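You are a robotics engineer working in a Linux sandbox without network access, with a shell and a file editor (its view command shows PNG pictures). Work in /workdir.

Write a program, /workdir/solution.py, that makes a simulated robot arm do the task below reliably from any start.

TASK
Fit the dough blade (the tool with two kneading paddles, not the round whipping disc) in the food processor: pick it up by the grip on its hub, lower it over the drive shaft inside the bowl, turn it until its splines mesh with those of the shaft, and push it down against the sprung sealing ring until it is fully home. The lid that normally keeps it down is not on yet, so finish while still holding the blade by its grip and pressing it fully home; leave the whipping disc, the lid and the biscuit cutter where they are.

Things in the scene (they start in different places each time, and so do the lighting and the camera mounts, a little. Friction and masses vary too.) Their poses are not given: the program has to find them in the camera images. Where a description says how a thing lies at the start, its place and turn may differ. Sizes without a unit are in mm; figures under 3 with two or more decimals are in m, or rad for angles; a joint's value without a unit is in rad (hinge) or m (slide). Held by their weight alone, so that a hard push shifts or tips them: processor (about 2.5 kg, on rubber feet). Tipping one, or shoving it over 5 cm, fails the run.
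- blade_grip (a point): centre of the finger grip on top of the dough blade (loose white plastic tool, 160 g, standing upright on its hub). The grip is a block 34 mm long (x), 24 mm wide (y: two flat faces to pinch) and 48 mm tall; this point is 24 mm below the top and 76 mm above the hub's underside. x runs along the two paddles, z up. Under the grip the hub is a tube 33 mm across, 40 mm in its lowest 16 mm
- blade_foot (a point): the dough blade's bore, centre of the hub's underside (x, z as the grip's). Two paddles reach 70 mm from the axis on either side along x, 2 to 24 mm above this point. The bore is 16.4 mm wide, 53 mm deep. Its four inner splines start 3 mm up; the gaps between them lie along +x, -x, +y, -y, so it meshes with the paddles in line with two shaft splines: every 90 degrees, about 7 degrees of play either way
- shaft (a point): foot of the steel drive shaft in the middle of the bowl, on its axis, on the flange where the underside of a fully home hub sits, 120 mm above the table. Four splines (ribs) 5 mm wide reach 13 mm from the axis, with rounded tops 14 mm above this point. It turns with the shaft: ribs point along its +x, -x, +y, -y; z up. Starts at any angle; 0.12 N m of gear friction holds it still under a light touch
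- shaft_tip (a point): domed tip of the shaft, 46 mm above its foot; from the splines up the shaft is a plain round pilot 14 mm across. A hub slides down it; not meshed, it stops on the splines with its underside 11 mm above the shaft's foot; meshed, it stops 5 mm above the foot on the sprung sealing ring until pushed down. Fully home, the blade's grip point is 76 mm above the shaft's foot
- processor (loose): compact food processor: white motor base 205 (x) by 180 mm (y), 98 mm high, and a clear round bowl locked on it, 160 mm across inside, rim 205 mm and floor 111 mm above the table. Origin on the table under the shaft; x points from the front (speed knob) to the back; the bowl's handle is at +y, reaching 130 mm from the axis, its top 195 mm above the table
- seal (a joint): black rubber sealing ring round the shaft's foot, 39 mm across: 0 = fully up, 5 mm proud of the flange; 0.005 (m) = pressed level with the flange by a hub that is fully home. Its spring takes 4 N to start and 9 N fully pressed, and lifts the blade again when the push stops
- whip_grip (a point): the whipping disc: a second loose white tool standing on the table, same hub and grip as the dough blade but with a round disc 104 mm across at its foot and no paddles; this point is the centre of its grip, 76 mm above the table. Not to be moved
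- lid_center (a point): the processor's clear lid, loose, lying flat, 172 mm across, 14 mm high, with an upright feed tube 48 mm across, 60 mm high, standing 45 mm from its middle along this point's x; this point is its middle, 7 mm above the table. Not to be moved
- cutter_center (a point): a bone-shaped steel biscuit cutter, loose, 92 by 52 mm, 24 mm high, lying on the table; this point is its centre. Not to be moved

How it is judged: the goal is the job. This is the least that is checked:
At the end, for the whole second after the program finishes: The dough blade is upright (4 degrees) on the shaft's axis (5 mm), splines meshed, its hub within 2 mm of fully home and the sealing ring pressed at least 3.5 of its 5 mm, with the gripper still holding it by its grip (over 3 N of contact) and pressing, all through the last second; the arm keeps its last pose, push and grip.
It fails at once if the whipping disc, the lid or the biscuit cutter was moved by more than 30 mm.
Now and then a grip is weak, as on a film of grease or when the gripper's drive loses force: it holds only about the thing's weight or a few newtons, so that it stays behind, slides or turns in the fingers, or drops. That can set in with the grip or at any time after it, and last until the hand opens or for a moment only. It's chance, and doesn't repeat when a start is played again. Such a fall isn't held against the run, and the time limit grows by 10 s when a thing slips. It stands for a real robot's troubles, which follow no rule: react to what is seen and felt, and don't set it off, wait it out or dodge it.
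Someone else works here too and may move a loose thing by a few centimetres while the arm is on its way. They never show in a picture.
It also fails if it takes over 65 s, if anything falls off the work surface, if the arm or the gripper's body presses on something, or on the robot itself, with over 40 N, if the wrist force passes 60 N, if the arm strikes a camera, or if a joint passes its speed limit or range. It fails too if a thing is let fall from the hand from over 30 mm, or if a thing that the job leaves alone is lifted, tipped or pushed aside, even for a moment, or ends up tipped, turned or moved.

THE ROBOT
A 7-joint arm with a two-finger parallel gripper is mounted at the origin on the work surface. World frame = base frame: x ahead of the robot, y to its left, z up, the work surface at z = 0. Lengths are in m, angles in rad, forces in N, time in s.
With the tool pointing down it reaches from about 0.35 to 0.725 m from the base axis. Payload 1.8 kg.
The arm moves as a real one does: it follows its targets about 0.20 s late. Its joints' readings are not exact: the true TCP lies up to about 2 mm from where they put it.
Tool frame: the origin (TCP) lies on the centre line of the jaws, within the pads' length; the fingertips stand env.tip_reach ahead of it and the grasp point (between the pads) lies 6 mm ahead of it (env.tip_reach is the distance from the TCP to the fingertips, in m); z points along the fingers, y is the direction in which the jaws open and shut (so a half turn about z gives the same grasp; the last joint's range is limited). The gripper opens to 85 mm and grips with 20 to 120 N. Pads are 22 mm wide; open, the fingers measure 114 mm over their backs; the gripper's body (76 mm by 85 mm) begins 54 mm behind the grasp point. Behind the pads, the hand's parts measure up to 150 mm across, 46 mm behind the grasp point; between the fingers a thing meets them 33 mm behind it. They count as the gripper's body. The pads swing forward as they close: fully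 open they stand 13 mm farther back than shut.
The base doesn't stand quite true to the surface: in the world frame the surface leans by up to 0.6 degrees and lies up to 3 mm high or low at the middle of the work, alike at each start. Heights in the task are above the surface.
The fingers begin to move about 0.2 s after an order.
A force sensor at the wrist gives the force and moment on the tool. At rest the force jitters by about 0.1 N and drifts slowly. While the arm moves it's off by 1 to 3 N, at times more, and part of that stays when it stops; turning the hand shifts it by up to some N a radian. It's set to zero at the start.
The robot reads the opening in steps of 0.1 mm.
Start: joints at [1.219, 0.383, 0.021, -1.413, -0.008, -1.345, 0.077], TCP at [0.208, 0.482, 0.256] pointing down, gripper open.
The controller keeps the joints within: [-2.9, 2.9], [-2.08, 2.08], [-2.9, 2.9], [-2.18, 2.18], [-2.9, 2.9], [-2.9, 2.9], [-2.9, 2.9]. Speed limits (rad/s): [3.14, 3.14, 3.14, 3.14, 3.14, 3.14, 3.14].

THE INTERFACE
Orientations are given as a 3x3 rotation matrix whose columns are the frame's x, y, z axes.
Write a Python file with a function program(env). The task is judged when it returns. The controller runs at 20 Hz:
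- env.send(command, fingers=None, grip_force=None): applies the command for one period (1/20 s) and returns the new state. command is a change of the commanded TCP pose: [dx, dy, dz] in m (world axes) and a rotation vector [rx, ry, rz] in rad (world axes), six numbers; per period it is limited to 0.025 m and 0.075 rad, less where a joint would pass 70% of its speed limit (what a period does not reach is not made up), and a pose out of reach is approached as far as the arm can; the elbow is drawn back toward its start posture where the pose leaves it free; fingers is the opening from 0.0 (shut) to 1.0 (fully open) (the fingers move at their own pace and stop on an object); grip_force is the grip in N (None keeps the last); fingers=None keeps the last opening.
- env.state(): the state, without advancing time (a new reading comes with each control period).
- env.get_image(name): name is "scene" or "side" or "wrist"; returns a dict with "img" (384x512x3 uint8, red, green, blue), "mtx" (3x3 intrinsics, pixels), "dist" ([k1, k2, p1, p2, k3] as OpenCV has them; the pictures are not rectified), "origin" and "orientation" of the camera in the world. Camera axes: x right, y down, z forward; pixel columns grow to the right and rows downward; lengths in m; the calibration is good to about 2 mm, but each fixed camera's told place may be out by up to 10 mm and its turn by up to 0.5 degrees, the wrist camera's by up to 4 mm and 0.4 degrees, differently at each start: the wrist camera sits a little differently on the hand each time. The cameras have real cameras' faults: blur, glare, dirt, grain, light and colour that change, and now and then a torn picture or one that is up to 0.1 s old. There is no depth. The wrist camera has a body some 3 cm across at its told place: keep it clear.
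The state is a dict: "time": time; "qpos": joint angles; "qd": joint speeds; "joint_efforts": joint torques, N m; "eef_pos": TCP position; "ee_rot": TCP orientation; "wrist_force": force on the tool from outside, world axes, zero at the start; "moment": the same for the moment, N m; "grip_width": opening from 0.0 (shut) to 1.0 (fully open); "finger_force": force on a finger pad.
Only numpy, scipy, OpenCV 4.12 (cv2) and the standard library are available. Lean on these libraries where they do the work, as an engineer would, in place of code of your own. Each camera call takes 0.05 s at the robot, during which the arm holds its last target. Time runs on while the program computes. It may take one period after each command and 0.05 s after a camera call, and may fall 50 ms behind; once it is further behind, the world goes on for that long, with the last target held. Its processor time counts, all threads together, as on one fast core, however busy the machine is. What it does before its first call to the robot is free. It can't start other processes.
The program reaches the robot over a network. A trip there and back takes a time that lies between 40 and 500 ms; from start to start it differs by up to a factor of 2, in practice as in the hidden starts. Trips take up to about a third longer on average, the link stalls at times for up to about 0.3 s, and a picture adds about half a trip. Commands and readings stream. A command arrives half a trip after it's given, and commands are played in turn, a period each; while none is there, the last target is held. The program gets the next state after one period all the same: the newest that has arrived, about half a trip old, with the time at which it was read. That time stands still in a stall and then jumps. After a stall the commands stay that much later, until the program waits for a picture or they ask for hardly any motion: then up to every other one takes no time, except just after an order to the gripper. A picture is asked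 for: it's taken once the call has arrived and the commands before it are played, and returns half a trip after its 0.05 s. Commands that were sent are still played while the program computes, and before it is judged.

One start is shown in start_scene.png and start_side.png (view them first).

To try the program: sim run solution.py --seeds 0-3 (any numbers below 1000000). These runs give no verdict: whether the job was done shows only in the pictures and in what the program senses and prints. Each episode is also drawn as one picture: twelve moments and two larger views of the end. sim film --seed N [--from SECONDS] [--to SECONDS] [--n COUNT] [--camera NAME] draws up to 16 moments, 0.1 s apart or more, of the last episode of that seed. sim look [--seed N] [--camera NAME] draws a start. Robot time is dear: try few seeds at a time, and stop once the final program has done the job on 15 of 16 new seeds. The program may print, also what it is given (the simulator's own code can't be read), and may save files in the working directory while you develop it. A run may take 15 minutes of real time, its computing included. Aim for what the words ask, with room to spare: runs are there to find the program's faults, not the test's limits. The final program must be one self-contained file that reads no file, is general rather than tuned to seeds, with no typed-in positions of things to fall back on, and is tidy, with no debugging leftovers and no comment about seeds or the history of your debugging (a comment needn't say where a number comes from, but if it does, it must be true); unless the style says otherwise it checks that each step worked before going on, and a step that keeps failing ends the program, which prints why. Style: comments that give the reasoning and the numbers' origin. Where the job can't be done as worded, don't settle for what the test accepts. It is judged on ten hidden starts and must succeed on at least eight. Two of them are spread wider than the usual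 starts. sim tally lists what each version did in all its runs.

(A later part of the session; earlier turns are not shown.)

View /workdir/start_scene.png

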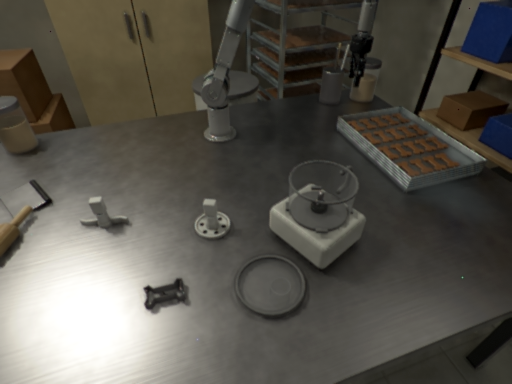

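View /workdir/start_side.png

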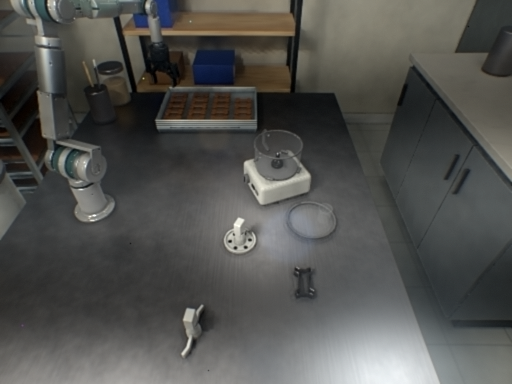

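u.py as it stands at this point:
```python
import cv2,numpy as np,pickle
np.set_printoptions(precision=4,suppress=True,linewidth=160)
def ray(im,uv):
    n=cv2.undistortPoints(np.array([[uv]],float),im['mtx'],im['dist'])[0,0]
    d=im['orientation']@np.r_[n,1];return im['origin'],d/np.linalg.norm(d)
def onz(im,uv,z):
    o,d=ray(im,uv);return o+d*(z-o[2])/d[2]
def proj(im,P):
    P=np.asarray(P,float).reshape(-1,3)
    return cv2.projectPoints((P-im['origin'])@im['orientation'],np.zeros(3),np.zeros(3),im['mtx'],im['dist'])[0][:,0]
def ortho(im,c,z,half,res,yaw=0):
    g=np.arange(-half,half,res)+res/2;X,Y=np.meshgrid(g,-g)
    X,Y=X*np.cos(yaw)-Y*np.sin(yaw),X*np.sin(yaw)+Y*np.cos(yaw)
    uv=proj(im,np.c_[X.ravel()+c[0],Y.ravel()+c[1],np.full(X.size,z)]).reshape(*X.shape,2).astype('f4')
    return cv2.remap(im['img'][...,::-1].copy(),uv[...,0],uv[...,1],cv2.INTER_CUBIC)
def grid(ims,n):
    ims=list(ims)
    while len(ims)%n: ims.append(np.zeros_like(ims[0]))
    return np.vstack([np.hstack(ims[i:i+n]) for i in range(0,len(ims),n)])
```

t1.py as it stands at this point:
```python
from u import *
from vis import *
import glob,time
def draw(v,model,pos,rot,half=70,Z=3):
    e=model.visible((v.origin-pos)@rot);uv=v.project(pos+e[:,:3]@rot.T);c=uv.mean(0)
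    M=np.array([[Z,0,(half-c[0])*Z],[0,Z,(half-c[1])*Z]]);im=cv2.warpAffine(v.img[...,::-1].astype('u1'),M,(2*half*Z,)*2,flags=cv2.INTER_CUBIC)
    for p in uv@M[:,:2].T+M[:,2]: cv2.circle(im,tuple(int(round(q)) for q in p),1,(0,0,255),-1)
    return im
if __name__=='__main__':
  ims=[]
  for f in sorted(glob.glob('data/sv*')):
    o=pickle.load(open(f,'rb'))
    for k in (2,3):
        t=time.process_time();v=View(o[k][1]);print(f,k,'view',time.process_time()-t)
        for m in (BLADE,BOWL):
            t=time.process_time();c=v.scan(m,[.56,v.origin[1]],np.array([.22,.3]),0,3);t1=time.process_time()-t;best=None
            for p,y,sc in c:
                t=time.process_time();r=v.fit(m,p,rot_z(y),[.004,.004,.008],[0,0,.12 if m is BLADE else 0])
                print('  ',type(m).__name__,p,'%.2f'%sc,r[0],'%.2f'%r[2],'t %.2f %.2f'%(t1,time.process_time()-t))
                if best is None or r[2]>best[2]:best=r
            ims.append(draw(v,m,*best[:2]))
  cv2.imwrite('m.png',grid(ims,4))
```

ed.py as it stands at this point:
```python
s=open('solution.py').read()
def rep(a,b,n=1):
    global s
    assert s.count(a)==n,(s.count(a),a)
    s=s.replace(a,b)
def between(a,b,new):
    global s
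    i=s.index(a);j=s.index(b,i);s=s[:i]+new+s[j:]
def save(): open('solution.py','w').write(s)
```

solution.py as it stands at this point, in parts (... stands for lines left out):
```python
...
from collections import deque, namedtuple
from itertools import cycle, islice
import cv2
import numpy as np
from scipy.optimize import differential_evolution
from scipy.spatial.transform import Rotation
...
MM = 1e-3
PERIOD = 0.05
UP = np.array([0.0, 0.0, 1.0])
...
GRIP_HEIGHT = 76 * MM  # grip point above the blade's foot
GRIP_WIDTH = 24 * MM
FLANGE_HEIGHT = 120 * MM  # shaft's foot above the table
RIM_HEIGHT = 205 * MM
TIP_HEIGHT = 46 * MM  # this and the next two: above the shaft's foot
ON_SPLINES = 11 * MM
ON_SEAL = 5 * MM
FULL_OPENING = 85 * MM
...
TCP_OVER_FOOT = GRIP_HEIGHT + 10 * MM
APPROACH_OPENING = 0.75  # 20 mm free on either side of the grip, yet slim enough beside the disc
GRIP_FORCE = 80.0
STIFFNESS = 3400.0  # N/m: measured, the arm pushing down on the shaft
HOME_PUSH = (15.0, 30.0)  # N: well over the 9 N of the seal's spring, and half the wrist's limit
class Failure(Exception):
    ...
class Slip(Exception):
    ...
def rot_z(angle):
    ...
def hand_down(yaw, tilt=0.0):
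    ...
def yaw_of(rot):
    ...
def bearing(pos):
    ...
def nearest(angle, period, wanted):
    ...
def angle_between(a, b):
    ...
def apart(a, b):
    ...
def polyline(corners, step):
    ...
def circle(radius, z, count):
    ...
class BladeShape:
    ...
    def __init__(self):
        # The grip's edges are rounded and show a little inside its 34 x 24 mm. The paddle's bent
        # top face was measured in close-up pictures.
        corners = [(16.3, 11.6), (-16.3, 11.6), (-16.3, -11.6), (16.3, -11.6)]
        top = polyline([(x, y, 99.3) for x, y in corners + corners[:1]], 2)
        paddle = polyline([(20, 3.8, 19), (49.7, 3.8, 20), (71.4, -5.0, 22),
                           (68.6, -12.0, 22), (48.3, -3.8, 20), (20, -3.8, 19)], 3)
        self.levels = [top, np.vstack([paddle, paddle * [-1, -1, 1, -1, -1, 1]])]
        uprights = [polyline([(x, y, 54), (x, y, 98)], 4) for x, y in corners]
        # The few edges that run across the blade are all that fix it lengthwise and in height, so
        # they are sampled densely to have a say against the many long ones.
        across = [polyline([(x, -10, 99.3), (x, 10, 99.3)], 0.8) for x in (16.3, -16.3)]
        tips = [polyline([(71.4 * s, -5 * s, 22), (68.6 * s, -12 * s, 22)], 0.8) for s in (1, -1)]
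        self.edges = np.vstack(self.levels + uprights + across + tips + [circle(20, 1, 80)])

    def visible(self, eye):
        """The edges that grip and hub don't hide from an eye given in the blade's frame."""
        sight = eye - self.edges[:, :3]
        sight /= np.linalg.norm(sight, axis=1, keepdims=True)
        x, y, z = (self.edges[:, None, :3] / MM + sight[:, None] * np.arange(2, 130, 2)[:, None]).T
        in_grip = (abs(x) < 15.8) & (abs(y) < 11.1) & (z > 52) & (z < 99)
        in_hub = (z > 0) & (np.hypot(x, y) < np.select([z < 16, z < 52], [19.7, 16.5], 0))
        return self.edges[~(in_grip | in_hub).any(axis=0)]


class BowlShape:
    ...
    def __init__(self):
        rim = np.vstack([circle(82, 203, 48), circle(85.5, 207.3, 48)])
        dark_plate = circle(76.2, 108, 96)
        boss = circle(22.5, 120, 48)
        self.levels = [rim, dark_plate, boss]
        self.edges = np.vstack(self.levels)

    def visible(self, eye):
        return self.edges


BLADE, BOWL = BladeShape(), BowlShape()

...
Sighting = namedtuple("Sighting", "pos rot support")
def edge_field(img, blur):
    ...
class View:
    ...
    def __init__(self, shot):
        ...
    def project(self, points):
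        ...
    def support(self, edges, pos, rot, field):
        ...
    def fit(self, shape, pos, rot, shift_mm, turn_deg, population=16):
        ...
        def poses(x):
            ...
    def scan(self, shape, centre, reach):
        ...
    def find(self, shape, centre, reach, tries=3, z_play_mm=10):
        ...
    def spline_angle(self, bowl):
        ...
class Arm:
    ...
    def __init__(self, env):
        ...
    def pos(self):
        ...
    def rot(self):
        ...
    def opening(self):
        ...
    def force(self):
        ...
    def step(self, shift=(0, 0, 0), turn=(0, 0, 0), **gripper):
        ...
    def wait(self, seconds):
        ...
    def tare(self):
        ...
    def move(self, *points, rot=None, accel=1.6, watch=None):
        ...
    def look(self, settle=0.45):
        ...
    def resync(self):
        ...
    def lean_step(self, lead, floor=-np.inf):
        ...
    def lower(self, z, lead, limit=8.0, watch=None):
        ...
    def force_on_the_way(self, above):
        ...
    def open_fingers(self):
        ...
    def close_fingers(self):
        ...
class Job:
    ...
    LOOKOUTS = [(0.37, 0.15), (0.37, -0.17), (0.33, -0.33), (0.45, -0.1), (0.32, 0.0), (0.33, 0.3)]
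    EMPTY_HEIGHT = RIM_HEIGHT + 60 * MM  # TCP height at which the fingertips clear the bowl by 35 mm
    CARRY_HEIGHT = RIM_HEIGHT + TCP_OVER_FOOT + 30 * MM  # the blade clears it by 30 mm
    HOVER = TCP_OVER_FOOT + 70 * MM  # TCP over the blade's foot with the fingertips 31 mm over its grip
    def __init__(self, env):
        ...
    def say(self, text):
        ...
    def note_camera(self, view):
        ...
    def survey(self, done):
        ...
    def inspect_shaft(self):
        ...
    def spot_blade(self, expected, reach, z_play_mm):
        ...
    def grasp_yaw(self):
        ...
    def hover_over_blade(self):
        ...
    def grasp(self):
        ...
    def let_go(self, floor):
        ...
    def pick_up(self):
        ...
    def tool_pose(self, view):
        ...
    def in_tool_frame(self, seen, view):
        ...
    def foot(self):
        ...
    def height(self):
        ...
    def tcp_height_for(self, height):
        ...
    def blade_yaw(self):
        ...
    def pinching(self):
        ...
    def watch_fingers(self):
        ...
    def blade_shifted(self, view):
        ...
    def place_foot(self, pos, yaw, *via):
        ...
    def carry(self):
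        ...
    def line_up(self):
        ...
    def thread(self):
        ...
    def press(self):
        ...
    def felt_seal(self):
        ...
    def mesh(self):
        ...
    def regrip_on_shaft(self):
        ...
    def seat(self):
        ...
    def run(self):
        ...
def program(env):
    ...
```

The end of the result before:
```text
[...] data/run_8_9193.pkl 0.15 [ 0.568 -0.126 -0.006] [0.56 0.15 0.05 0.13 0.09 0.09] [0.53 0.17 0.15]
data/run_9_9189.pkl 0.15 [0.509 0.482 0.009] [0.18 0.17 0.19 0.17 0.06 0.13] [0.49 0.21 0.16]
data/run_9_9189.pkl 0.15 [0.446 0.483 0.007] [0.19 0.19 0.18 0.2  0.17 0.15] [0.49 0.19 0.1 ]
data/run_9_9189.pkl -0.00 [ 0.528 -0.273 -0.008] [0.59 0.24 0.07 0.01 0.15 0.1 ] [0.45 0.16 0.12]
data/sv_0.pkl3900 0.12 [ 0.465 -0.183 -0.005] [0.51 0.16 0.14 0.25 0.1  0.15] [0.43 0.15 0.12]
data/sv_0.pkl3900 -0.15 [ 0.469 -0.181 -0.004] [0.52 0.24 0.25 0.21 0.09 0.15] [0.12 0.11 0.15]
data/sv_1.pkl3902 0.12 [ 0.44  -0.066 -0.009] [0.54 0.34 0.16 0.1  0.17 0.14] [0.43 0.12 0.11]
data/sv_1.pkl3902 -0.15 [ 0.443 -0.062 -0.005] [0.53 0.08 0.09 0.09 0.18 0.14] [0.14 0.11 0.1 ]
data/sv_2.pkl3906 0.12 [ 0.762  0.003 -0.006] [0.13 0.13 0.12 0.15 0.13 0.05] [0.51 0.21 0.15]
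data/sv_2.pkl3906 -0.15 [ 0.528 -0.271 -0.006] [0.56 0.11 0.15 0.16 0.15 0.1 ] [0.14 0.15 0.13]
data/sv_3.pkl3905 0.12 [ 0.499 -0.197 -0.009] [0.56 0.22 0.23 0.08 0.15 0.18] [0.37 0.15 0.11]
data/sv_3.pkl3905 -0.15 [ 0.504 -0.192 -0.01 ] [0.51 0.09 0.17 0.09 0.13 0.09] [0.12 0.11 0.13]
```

```bash
cd /workdir; cat > t5.py <<'E'
from u import *
from solution import *
import glob
def parts(v,b):
    e=BLADE.visible((v.origin-b.pos)@b.rot);p=e[np.hypot(e[:,0],e[:,1])>.025]
    return v.support(p,b.pos[None],b.rot[None],v.field)[0]
for f in ['data/ex1.pkl','data/ex2.pkl']+sorted(glob.glob('data/sv*')+glob.glob('data/run*')):
    o=pickle.load(open(f,'rb'));o=o[2:] if 'sv' in f else o[0]
    for n,i,s in o:
        if n!='wrist' or s['grip_width']<.6 or s['eef_pos'][2]<.12: continue
        v=View(i);c=np.array([.53,s['eef_pos'][1],0]);r=(.26,.34)
        if s['eef_pos'][2]<.3: c=np.r_[s['eef_pos'][:2],-.002];r=.16
        F=[v.fit(BLADE,p,r,[6,6,10 if s['eef_pos'][2]>.3 else 0],[0,0,8]) for _,(p,r) in zip(range(10),v.scan(BLADE,c,r))]
        F=[x for x in F if x.support>.27]
        if F:print(f,'z%.2f'%s['eef_pos'][2],[('%.2f %.2f'%tuple(x.pos[:2]),'%.2f pad %.2f'%(x.support,parts(v,x))) for x in F])
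E
python3 t5.py
```

```text
data/ex1.pkl z0.38 [('0.54 -0.26', '0.62 pad 0.63')]
data/ex1.pkl z0.35 [('0.54 -0.26', '0.56 pad 0.61')]
data/ex1.pkl z0.22 [('0.54 -0.26', '0.52 pad 0.51')]
data/ex2.pkl z0.27 [('0.54 -0.26', '0.44 pad 0.48')]
data/ex2.pkl z0.17 [('0.54 -0.26', '0.54 pad 0.65')]
data/ex2.pkl z0.16 [('0.54 -0.26', '0.51 pad 0.56')]
data/ex2.pkl z0.16 [('0.54 -0.26', '0.45 pad 0.62')]
data/run_10_9191.pkl z0.40 [('0.46 -0.32', '0.59 pad 0.55')]
data/run_10_9191.pkl z0.15 [('0.46 -0.32', '0.44 pad 0.68'), ('0.51 -0.27', '0.31 pad 0.34')]
data/run_11_9190.pkl z0.41 [('0.50 -0.20', '0.57 pad 0.58'), ('0.49 -0.17', '0.29 pad 0.44')]
data/run_11_9190.pkl z0.15 [('0.51 -0.18', '0.50 pad 0.58')]
data/run_11_9190.pkl z0.16 [('0.51 -0.18', '0.48 pad 0.60')]
data/run_12_11521.pkl z0.40 [('0.61 -0.32', '0.35 pad 0.38')]
data/run_12_11521.pkl z0.15 [('0.61 -0.32', '0.48 pad 0.36')]
data/run_13_11405.pkl z0.41 [('0.55 -0.19', '0.28 pad 0.38')]
data/run_13_11405.pkl z0.40 [('0.55 -0.19', '0.28 pad 0.36')]
data/run_13_11405.pkl z0.40 [('0.56 -0.21', '0.58 pad 0.60'), ('0.55 -0.19', '0.32 pad 0.35')]
data/run_13_11405.pkl z0.16 [('0.57 -0.21', '0.45 pad 0.57')]
data/run_13_11405.pkl z0.15 [('0.57 -0.21', '0.47 pad 0.62')]
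data/run_6_7001.pkl z0.41 [('0.44 -0.07', '0.52 pad 0.53'), ('0.44 -0.04', '0.33 pad 0.32')]
data/run_6_7001.pkl z0.14 [('0.44 -0.07', '0.42 pad 0.34')]
data/run_7_7000.pkl z0.41 [('0.46 -0.18', '0.54 pad 0.52')]
data/run_7_7000.pkl z0.14 [('0.46 -0.18', '0.46 pad 0.63')]
data/run_7_7000.pkl z0.14 [('0.46 -0.18', '0.48 pad 0.63')]
data/run_8_9193.pkl z0.41 [('0.57 -0.13', '0.56 pad 0.55')]
data/run_8_9193.pkl z0.15 [('0.55 -0.13', '0.45 pad 0.45')]
data/run_8_9193.pkl z0.16 [('0.55 -0.13', '0.42 pad 0.44')]
data/run_9_9189.pkl z0.40 [('0.53 -0.27', '0.59 pad 0.60')]
data/run_9_9189.pkl z0.15 [('0.53 -0.27', '0.59 pad 0.61')]
data/sv_0.pkl3900 z0.40 [('0.46 -0.18', '0.51 pad 0.57')]
data/sv_0.pkl3900 z0.40 [('0.47 -0.18', '0.52 pad 0.57')]
data/sv_1.pkl3902 z0.40 [('0.44 -0.07', '0.54 pad 0.52'), ('0.44 -0.05', '0.34 pad 0.41')]
data/sv_1.pkl3902 z0.41 [('0.44 -0.06', '0.53 pad 0.56')]
data/sv_2.pkl3906 z0.41 [('0.53 -0.27', '0.56 pad 0.65')]
data/sv_3.pkl3905 z0.41 [('0.50 -0.20', '0.56 pad 0.54')]
data/sv_3.pkl3905 z0.40 [('0.50 -0.19', '0.51 pad 0.55')]
```

```bash
cd /workdir; cat > t6.py <<'E'
from u import *
from solution import *
from t1 import draw
import glob
from scipy.optimize import minimize
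D=[]
for f in sorted(glob.glob('data/run*')):
    sh,log=pickle.load(open(f,'rb'));v=View(sh[1][1]);b=v.find(BOWL,np.r_[v.origin[:2],0],.05);last=None
    g=[s for n,i,s in sh if 22<s['grip_width']*85<25 and s['eef_pos'][2]<.09][-1]
    z=b.pos[2]-(log[-1][2]['eef_pos'][2]-g['eef_pos'][2]-.12+.0004)
    for n,i,s in sh:
        if .13<s['eef_pos'][2]<.18 and s['grip_width']>.6:
            v=View(i);r=v.find(BLADE,np.r_[s['eef_pos'][:2],z],.06,z_play_mm=0);last=(v,r)
    D.append(last)
def model(x,eye):
    gn,gf,gy,gz,t,zi,zk,zt,tx,ty,hr,hz,ux,uy=x
    m=BladeShape();sg=np.sign(eye[0]);xs=(gn*sg,-gf*sg)
    top=[polyline([(a,-10,gz),(a,10,gz)],.62) for a in xs]+[polyline([(-14,b,gz),(14,b,gz)],2) for b in (gy,-gy)]
    pad=polyline([(20,t,zi),(49.7,t,zk),(tx+.37*t,ty+.93*t,zt),(tx-.37*t,ty-.93*t,zt),(48.3,-t,zk),(20,-t,zi)],3);tip=polyline([(tx+.37*t,ty+.93*t,zt),(tx-.37*t,ty-.93*t,zt)],.8)
    pad=np.vstack([pad,tip]);up=[polyline([(a*ux,b*uy,54),(a*ux,b*uy,98)],4) for a in (1,-1) for b in (1,-1)]
    m.parts=[np.vstack(top),np.vstack([pad,pad*[-1,-1,1,-1,-1,1]]),np.vstack(up),circle(hr,hz,80)];m.edges=np.vstack(m.parts);return m
x=np.array([16.3,16.3,11.6,99.3,3.8,19,20,22,70,-8.5,20,1,16.3,11.6]);x0=x.copy()
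eye=lambda v,r:(v.origin-r.pos)@r.rot
def vis(v,r,x):
    m=model(x,eye(v,r));m0=model(x0,eye(v,r))
    return m.visible(eye(v,r))
sc=lambda x:-np.mean([v.support(vis(v,r,x),r.pos[None],r.rot[None],v.field)[0] for v,r in D])
print(sc(x))
for it in range(3):
    for k in (0,1,2,4,5,6,7,8,9,10,11,12,13):
        span=4 if k in(5,6,7,11) else 1.2
        c=np.linspace(-span,span,13)+x[k];c=c[c>=0] if k==11 else c
        if k==10: c=c[c>19.8]
        x[k]=min(c,key=lambda a:sc(np.r_[x[:k],a,x[k+1:]]))
    D=[(v,v.fit(model(x,eye(v,r)),r.pos,r.rot,[2,2,0],[0,0,2])) for v,r in D]
    print(x,sc(x),np.round([r.support for v,r in D],2),np.round([(v.fit(model(x,eye(v,r)),r.pos,r.rot,[4,2,8],[0,0,2]).pos-r.pos)[2]*1e3 for v,r in D],1))
cv2.imwrite('m.png',grid([draw(v,model(x,eye(v,r)),r.pos,r.rot,80,3) for v,r in D],4))
E
python3 t6.py
```

View /workdir/m.png

```text
-0.49765375
[15.7    16.3    11.6    99.3     3.6    16.3333 23.3333 22.     70.2    -8.5    20.2     1.6667 15.1    10.4   ] -0.5358653 [0.54 0.52 0.56 0.52 0.49 0.56 0.51 0.6 ] [ 0.   1.2 -0.2 -0.9  0.1 -0.4  0.7 -0.2]
[15.5    16.3    12.2    99.3     3.6    12.3333 23.3333 22.     70.     -8.5    20.2     3.     13.9     9.2   ] -0.5548804 [0.54 0.5  0.56 0.51 0.56 0.6  0.55 0.61] [ 0.3  2.   0.  -0.3  0.   0.   1.2  0. ]
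[15.5    16.3    12.2    99.3     3.6     9.     23.3333 22.     70.     -8.7    20.2     3.     12.7     8.    ] -0.5559609 [0.55 0.5  0.57 0.51 0.56 0.6  0.56 0.61] [ 0.1  2.2  0.  -0.5  0.   0.   1.  -0.2]
```

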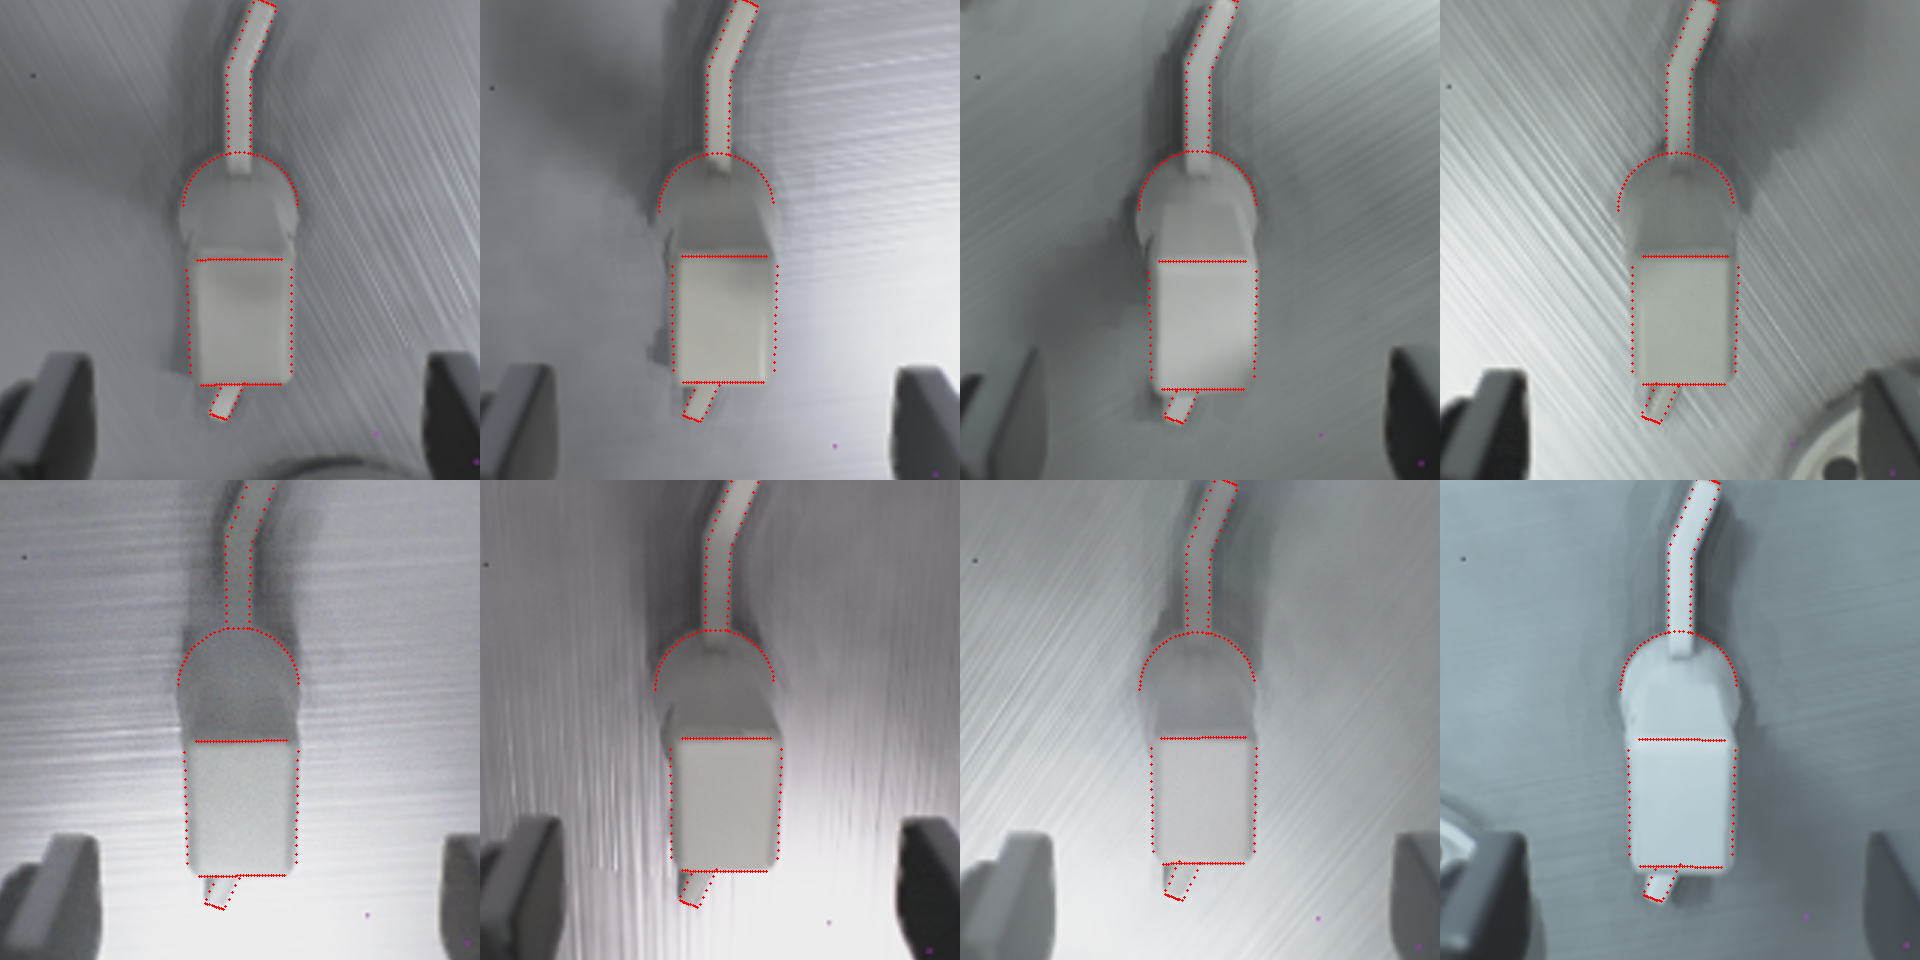

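```bash
cd /workdir; cat > e3.py <<'E'
from ed import *
between("        # The grip's edges are rounded","    def visible",'''        # Measured in close-up pictures: the grip's rounded top shows a little shorter than its
        # 34 mm, and each paddle is 7 mm thick, with a bend 49 mm from the axis.
        top = polyline([(16, 12, 99.3), (-16, 12, 99.3), (-16, -12, 99.3), (16, -12, 99.3), (16, 12, 99.3)], 2)
        tip = [(71.3, -5.2, 22), (68.7, -11.8, 22)]
        paddle = polyline([(20, 3.6, 18), (49.7, 3.6, 21), *tip, (48.3, -3.6, 21), (20, -3.6, 18)], 3)
        half_turn = [-1, -1, 1, -1, -1, 1]
        self.levels = [top, np.vstack([paddle, paddle * half_turn])]
        # The few edges that run across the blade are all that fix it lengthwise and in height, so
        # they are sampled once more, densely, to have a say against the many long ones.
        across = np.vstack([polyline([(16, -10, 99.3), (16, 10, 99.3)], 1), polyline(tip, 0.8)])
        hub = circle(20.1, 2, 80)
        self.edges = np.vstack([*self.levels, across, across * half_turn, hub])

''')
rep("(abs(x) < 15.8) & (abs(y) < 11.1)","(abs(x) < 15.8) & (abs(y) < 11.8)")
save()
E
python3 e3.py; python3 t5.py; python3 t3.py
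```

```text
data/ex1.pkl z0.38 [('0.54 -0.26', '0.62 pad 0.65'), ('0.53 -0.24', '0.32 pad 0.26')]
data/ex1.pkl z0.35 [('0.54 -0.26', '0.55 pad 0.65')]
data/ex1.pkl z0.22 [('0.54 -0.26', '0.50 pad 0.50')]
data/ex2.pkl z0.27 [('0.54 -0.26', '0.51 pad 0.52')]
data/ex2.pkl z0.17 [('0.54 -0.26', '0.60 pad 0.66')]
data/ex2.pkl z0.16 [('0.54 -0.26', '0.52 pad 0.55')]
data/ex2.pkl z0.16 [('0.54 -0.26', '0.51 pad 0.62')]
data/run_10_9191.pkl z0.40 [('0.45 -0.32', '0.57 pad 0.54')]
data/run_10_9191.pkl z0.15 [('0.46 -0.32', '0.52 pad 0.68'), ('0.51 -0.27', '0.32 pad 0.33')]
data/run_11_9190.pkl z0.41 [('0.50 -0.20', '0.53 pad 0.60')]
data/run_11_9190.pkl z0.15 [('0.51 -0.18', '0.49 pad 0.61')]
data/run_11_9190.pkl z0.16 [('0.51 -0.18', '0.47 pad 0.64')]
data/run_12_11521.pkl z0.40 [('0.61 -0.32', '0.35 pad 0.41')]
data/run_12_11521.pkl z0.15 [('0.61 -0.32', '0.48 pad 0.44')]
data/run_13_11405.pkl z0.41 [('0.55 -0.19', '0.31 pad 0.36')]
data/run_13_11405.pkl z0.40 [('0.55 -0.19', '0.31 pad 0.35')]
data/run_13_11405.pkl z0.40 [('0.56 -0.21', '0.59 pad 0.60'), ('0.55 -0.19', '0.32 pad 0.33')]
data/run_13_11405.pkl z0.16 [('0.57 -0.21', '0.49 pad 0.59')]
data/run_13_11405.pkl z0.15 [('0.57 -0.21', '0.46 pad 0.60')]
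data/run_6_7001.pkl z0.41 [('0.44 -0.07', '0.52 pad 0.54'), ('0.44 -0.05', '0.32 pad 0.41')]
data/run_6_7001.pkl z0.14 [('0.44 -0.06', '0.46 pad 0.40')]
data/run_7_7000.pkl z0.41 [('0.46 -0.18', '0.52 pad 0.52')]
data/run_7_7000.pkl z0.14 [('0.46 -0.18', '0.55 pad 0.61')]
data/run_7_7000.pkl z0.14 [('0.46 -0.18', '0.55 pad 0.62')]
data/run_8_9193.pkl z0.41 [('0.57 -0.13', '0.52 pad 0.57')]
data/run_8_9193.pkl z0.15 [('0.54 -0.13', '0.46 pad 0.40')]
data/run_8_9193.pkl z0.16 [('0.55 -0.13', '0.45 pad 0.44')]
data/run_9_9189.pkl z0.40 [('0.53 -0.27', '0.60 pad 0.60')]
data/run_9_9189.pkl z0.15 [('0.53 -0.27', '0.59 pad 0.60')]
data/sv_0.pkl3900 z0.40 [('0.46 -0.18', '0.49 pad 0.56'), ('0.41 0.25', '0.30 pad 0.14')]
data/sv_0.pkl3900 z0.40 [('0.47 -0.18', '0.53 pad 0.56')]
data/sv_1.pkl3902 z0.40 [('0.44 -0.07', '0.55 pad 0.53'), ('0.44 -0.05', '0.33 pad 0.42')]
data/sv_1.pkl3902 z0.41 [('0.44 -0.06', '0.53 pad 0.57')]
data/sv_2.pkl3906 z0.41 [('0.53 -0.27', '0.60 pad 0.66')]
data/sv_3.pkl3905 z0.41 [('0.50 -0.20', '0.52 pad 0.56')]
data/sv_3.pkl3905 z0.40 [('0.50 -0.19', '0.51 pad 0.57')]
data/run_10_9191.pkl [-0.1 -2.  90.2] 0.51 touch 0.8
     ['0.55', '0.46', '0.34', '0.47', '0.42'] wide 0.58 [ 1.1 -0.1 -3.5] 2.5  z 0.55 [ 0.1  0.  -0.1]
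     ['0.41', '0.33', '0.26', '0.34', '0.25'] wide 0.48 [ 1.  -0.7 -2.2] 2.8  z 0.41 [-0.3 -0.7 -3. ]
     ['0.46', '0.37', '0.29', '0.39', '0.28'] wide 0.52 [ 1.  -0.7 -3.2] 2.5  z 0.46 [-0.1 -0.7 -0.4]
     ['0.49', '0.41', '0.28', '0.50', '0.38'] wide 0.58 [ 0.9 -0.7 -3.5] 2.3  z 0.55 [ 0.3 -0.7 -4. ]
data/run_11_9190.pkl [ 2.5 -0.4 80.3] 0.54 touch -0.6
     ['0.51', '0.36', '0.28', '0.41', '0.15'] wide 0.58 [-1.1 -0.1  7.3] 3.7  z 0.51 [-0.   0.1  0. ]
     ['0.43', '0.38', '0.31', '0.34', '0.16'] wide 0.47 [-2.   0.6 14.2] 2.1  z 0.45 [-1.2  0.4  2. ]
     ['0.47', '0.40', '0.33', '0.36', '0.19'] wide 0.48 [-1.7  0.5 13.3] 2.0  z 0.48 [-1.3  0.4  1.5]
     ['0.42', '0.36', '0.30', '0.30', '0.17'] wide 0.48 [-2.3  0.3 -0.8] 2.4  z 0.45 [-1.5  0.4  2.3]
     ['0.42', '0.36', '0.30', '0.31', '0.15'] wide 0.45 [-1.8  0.6 13.8] 2.1  z 0.43 [-1.3  0.4  2.1]
     ['0.46', '0.46', '0.39', '0.45', '0.23'] wide 0.54 [-2.2  0.3 11.5] 1.2  z 0.48 [-1.5  0.2  6.1]
     ['0.48', '0.47', '0.41', '0.44', '0.22'] wide 0.55 [-1.9  0.3 10.5] 1.1  z 0.50 [-1.5  0.2  6.2]
     ['0.43', '0.51', '0.43', '0.44', '0.22'] wide 0.58 [-2.   0.3  8. ] 0.3  z 0.55 [-1.5  0.1  6.1]
data/run_12_11521.pkl [ 0.4 -0.1 83.4] 0.55 touch -2.3
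     ['0.54', '0.50', '0.38', '0.41', '0.29'] wide 0.60 [0.6 0.1 1.3] 2.4  z 0.54 [0.2 0.1 0.1]
     ['0.50', '0.45', '0.33', '0.36', '0.25'] wide 0.53 [-0.4  0.3 -0.5] 0.6  z 0.50 [0.1 0.2 0.1]
     ['0.50', '0.48', '0.35', '0.37', '0.25'] wide 0.57 [ 0.2  0.  -0.7] 1.2  z 0.51 [-0.5  0.1 -1.9]
     ['0.53', '0.52', '0.37', '0.40', '0.25'] wide 0.61 [-0.2  0.  -0.6] 1.1  z 0.56 [-0.6 -0.  -1.8]
data/run_13_11405.pkl [ 0.6  1.3 84.6] 0.46 touch -1.9
     ['0.44', '0.36', '0.32', '0.31', '0.18'] wide 0.45 [-0.1 -0.   1.4] 0.4  z 0.44 [-0.5 -0.1  1. ]
     ['0.39', '0.33', '0.24', '0.26', '0.20'] wide 0.48 [ 1.2 -0.1  1.6] 1.9  z 0.40 [-1.4 -0.1  0.7]
     ['0.47', '0.45', '0.32', '0.42', '0.24'] wide 0.53 [ 0.7  0.1 -3.3] 0.1  z 0.54 [ 0.7  0.1 -3.8]
     ['0.52', '0.49', '0.34', '0.33', '0.26'] wide 0.53 [0.2 0.1 2.2] 1.6  z 0.52 [ 0.3 -0.1  1.2]
data/run_6_7001.pkl [ 3.   1.5 77. ] 0.47 touch 0.4
     ['0.47', '0.29', '0.24', '0.34', '0.14'] wide 0.56 [1.5 0.1 1.8] 2.3  z 0.47 [ 0.4  0.1 -0.7]
     ['0.36', '0.29', '0.24', '0.30', '0.10'] wide 0.41 [ 1.7 -0.1  0.9] 1.2  z 0.36 [ 0.7 -0.1 -0.4]
     ['0.38', '0.36', '0.32', '0.38', '0.14'] wide 0.52 [ 1.7 -0.2  2.2] 3.6  z 0.44 [ 1.5 -0.2 -2.7]
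     ['0.54', '0.38', '0.30', '0.44', '0.18'] wide 0.55 [ 1.1 -0.2  0.2] 0.6  z 0.54 [ 0.8 -0.2 -0.6]
data/run_7_7000.pkl [ 0.5  1.5 84. ] 0.54 touch -0.3
     ['0.54', '0.44', '0.25', '0.32', '0.12'] wide 0.54 [ 0.1 -0.1 -0. ] 0.0  z 0.54 [ 0.  -0.1 -0. ]
     ['0.53', '0.42', '0.25', '0.31', '0.16'] wide 0.53 [ 0.5 -0.7 -0.7] 0.2  z 0.53 [ 0.5 -0.7 -0.1]
     ['0.58', '0.46', '0.29', '0.32', '0.16'] wide 0.58 [ 0.3 -0.7  0.1] 0.1  z 0.58 [ 0.4 -0.6  0.1]
     ['0.56', '0.46', '0.26', '0.35', '0.21'] wide 0.57 [ 0.2 -0.5 -0.8] 0.4  z 0.56 [ 0.3 -0.4  0.2]
data/run_8_9193.pkl [ 0.2  1.5 84.9] 0.49 touch -1.0
     ['0.46', '0.45', '0.34', '0.22', '0.19'] wide 0.60 [0.8 0.4 1.9] 1.6  z 0.46 [0.  0.3 0. ]
     ['0.42', '0.45', '0.36', '0.27', '0.29'] wide 0.47 [ 0.8 -0.1  7.2] 1.6  z 0.45 [ 0.5 -0.1  2.3]
     ['0.47', '0.50', '0.39', '0.30', '0.30'] wide 0.51 [0.4 0.  5.8] 1.0  z 0.50 [ 0.4 -0.1  2.4]
     ['0.49', '0.52', '0.43', '0.33', '0.33'] wide 0.50 [ 0.5 -0.4 -3.3] 1.6  z 0.52 [0.2 0.1 2.8]
data/run_9_9189.pkl [ 0.3 -1.  85.1] 0.53 touch -0.6
     ['0.56', '0.51', '0.35', '0.48', '0.29'] wide 0.59 [ 0.1 -0.4 -2.1] 0.6  z 0.56 [ 0.3 -0.2 -0.5]
     ['0.48', '0.40', '0.24', '0.42', '0.30'] wide 0.52 [-0.   0.7 -3.6] 1.1  z 0.48 [ 0.3  0.7 -0.5]
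     ['0.51', '0.47', '0.30', '0.43', '0.34'] wide 0.55 [-0.1  0.7 -3. ] 0.9  z 0.51 [ 0.   0.6 -0.1]
     ['0.52', '0.50', '0.30', '0.45', '0.37'] wide 0.61 [-0.6  0.5 -4.3] 1.6  z 0.54 [-0.2  0.5 -2. ]
```

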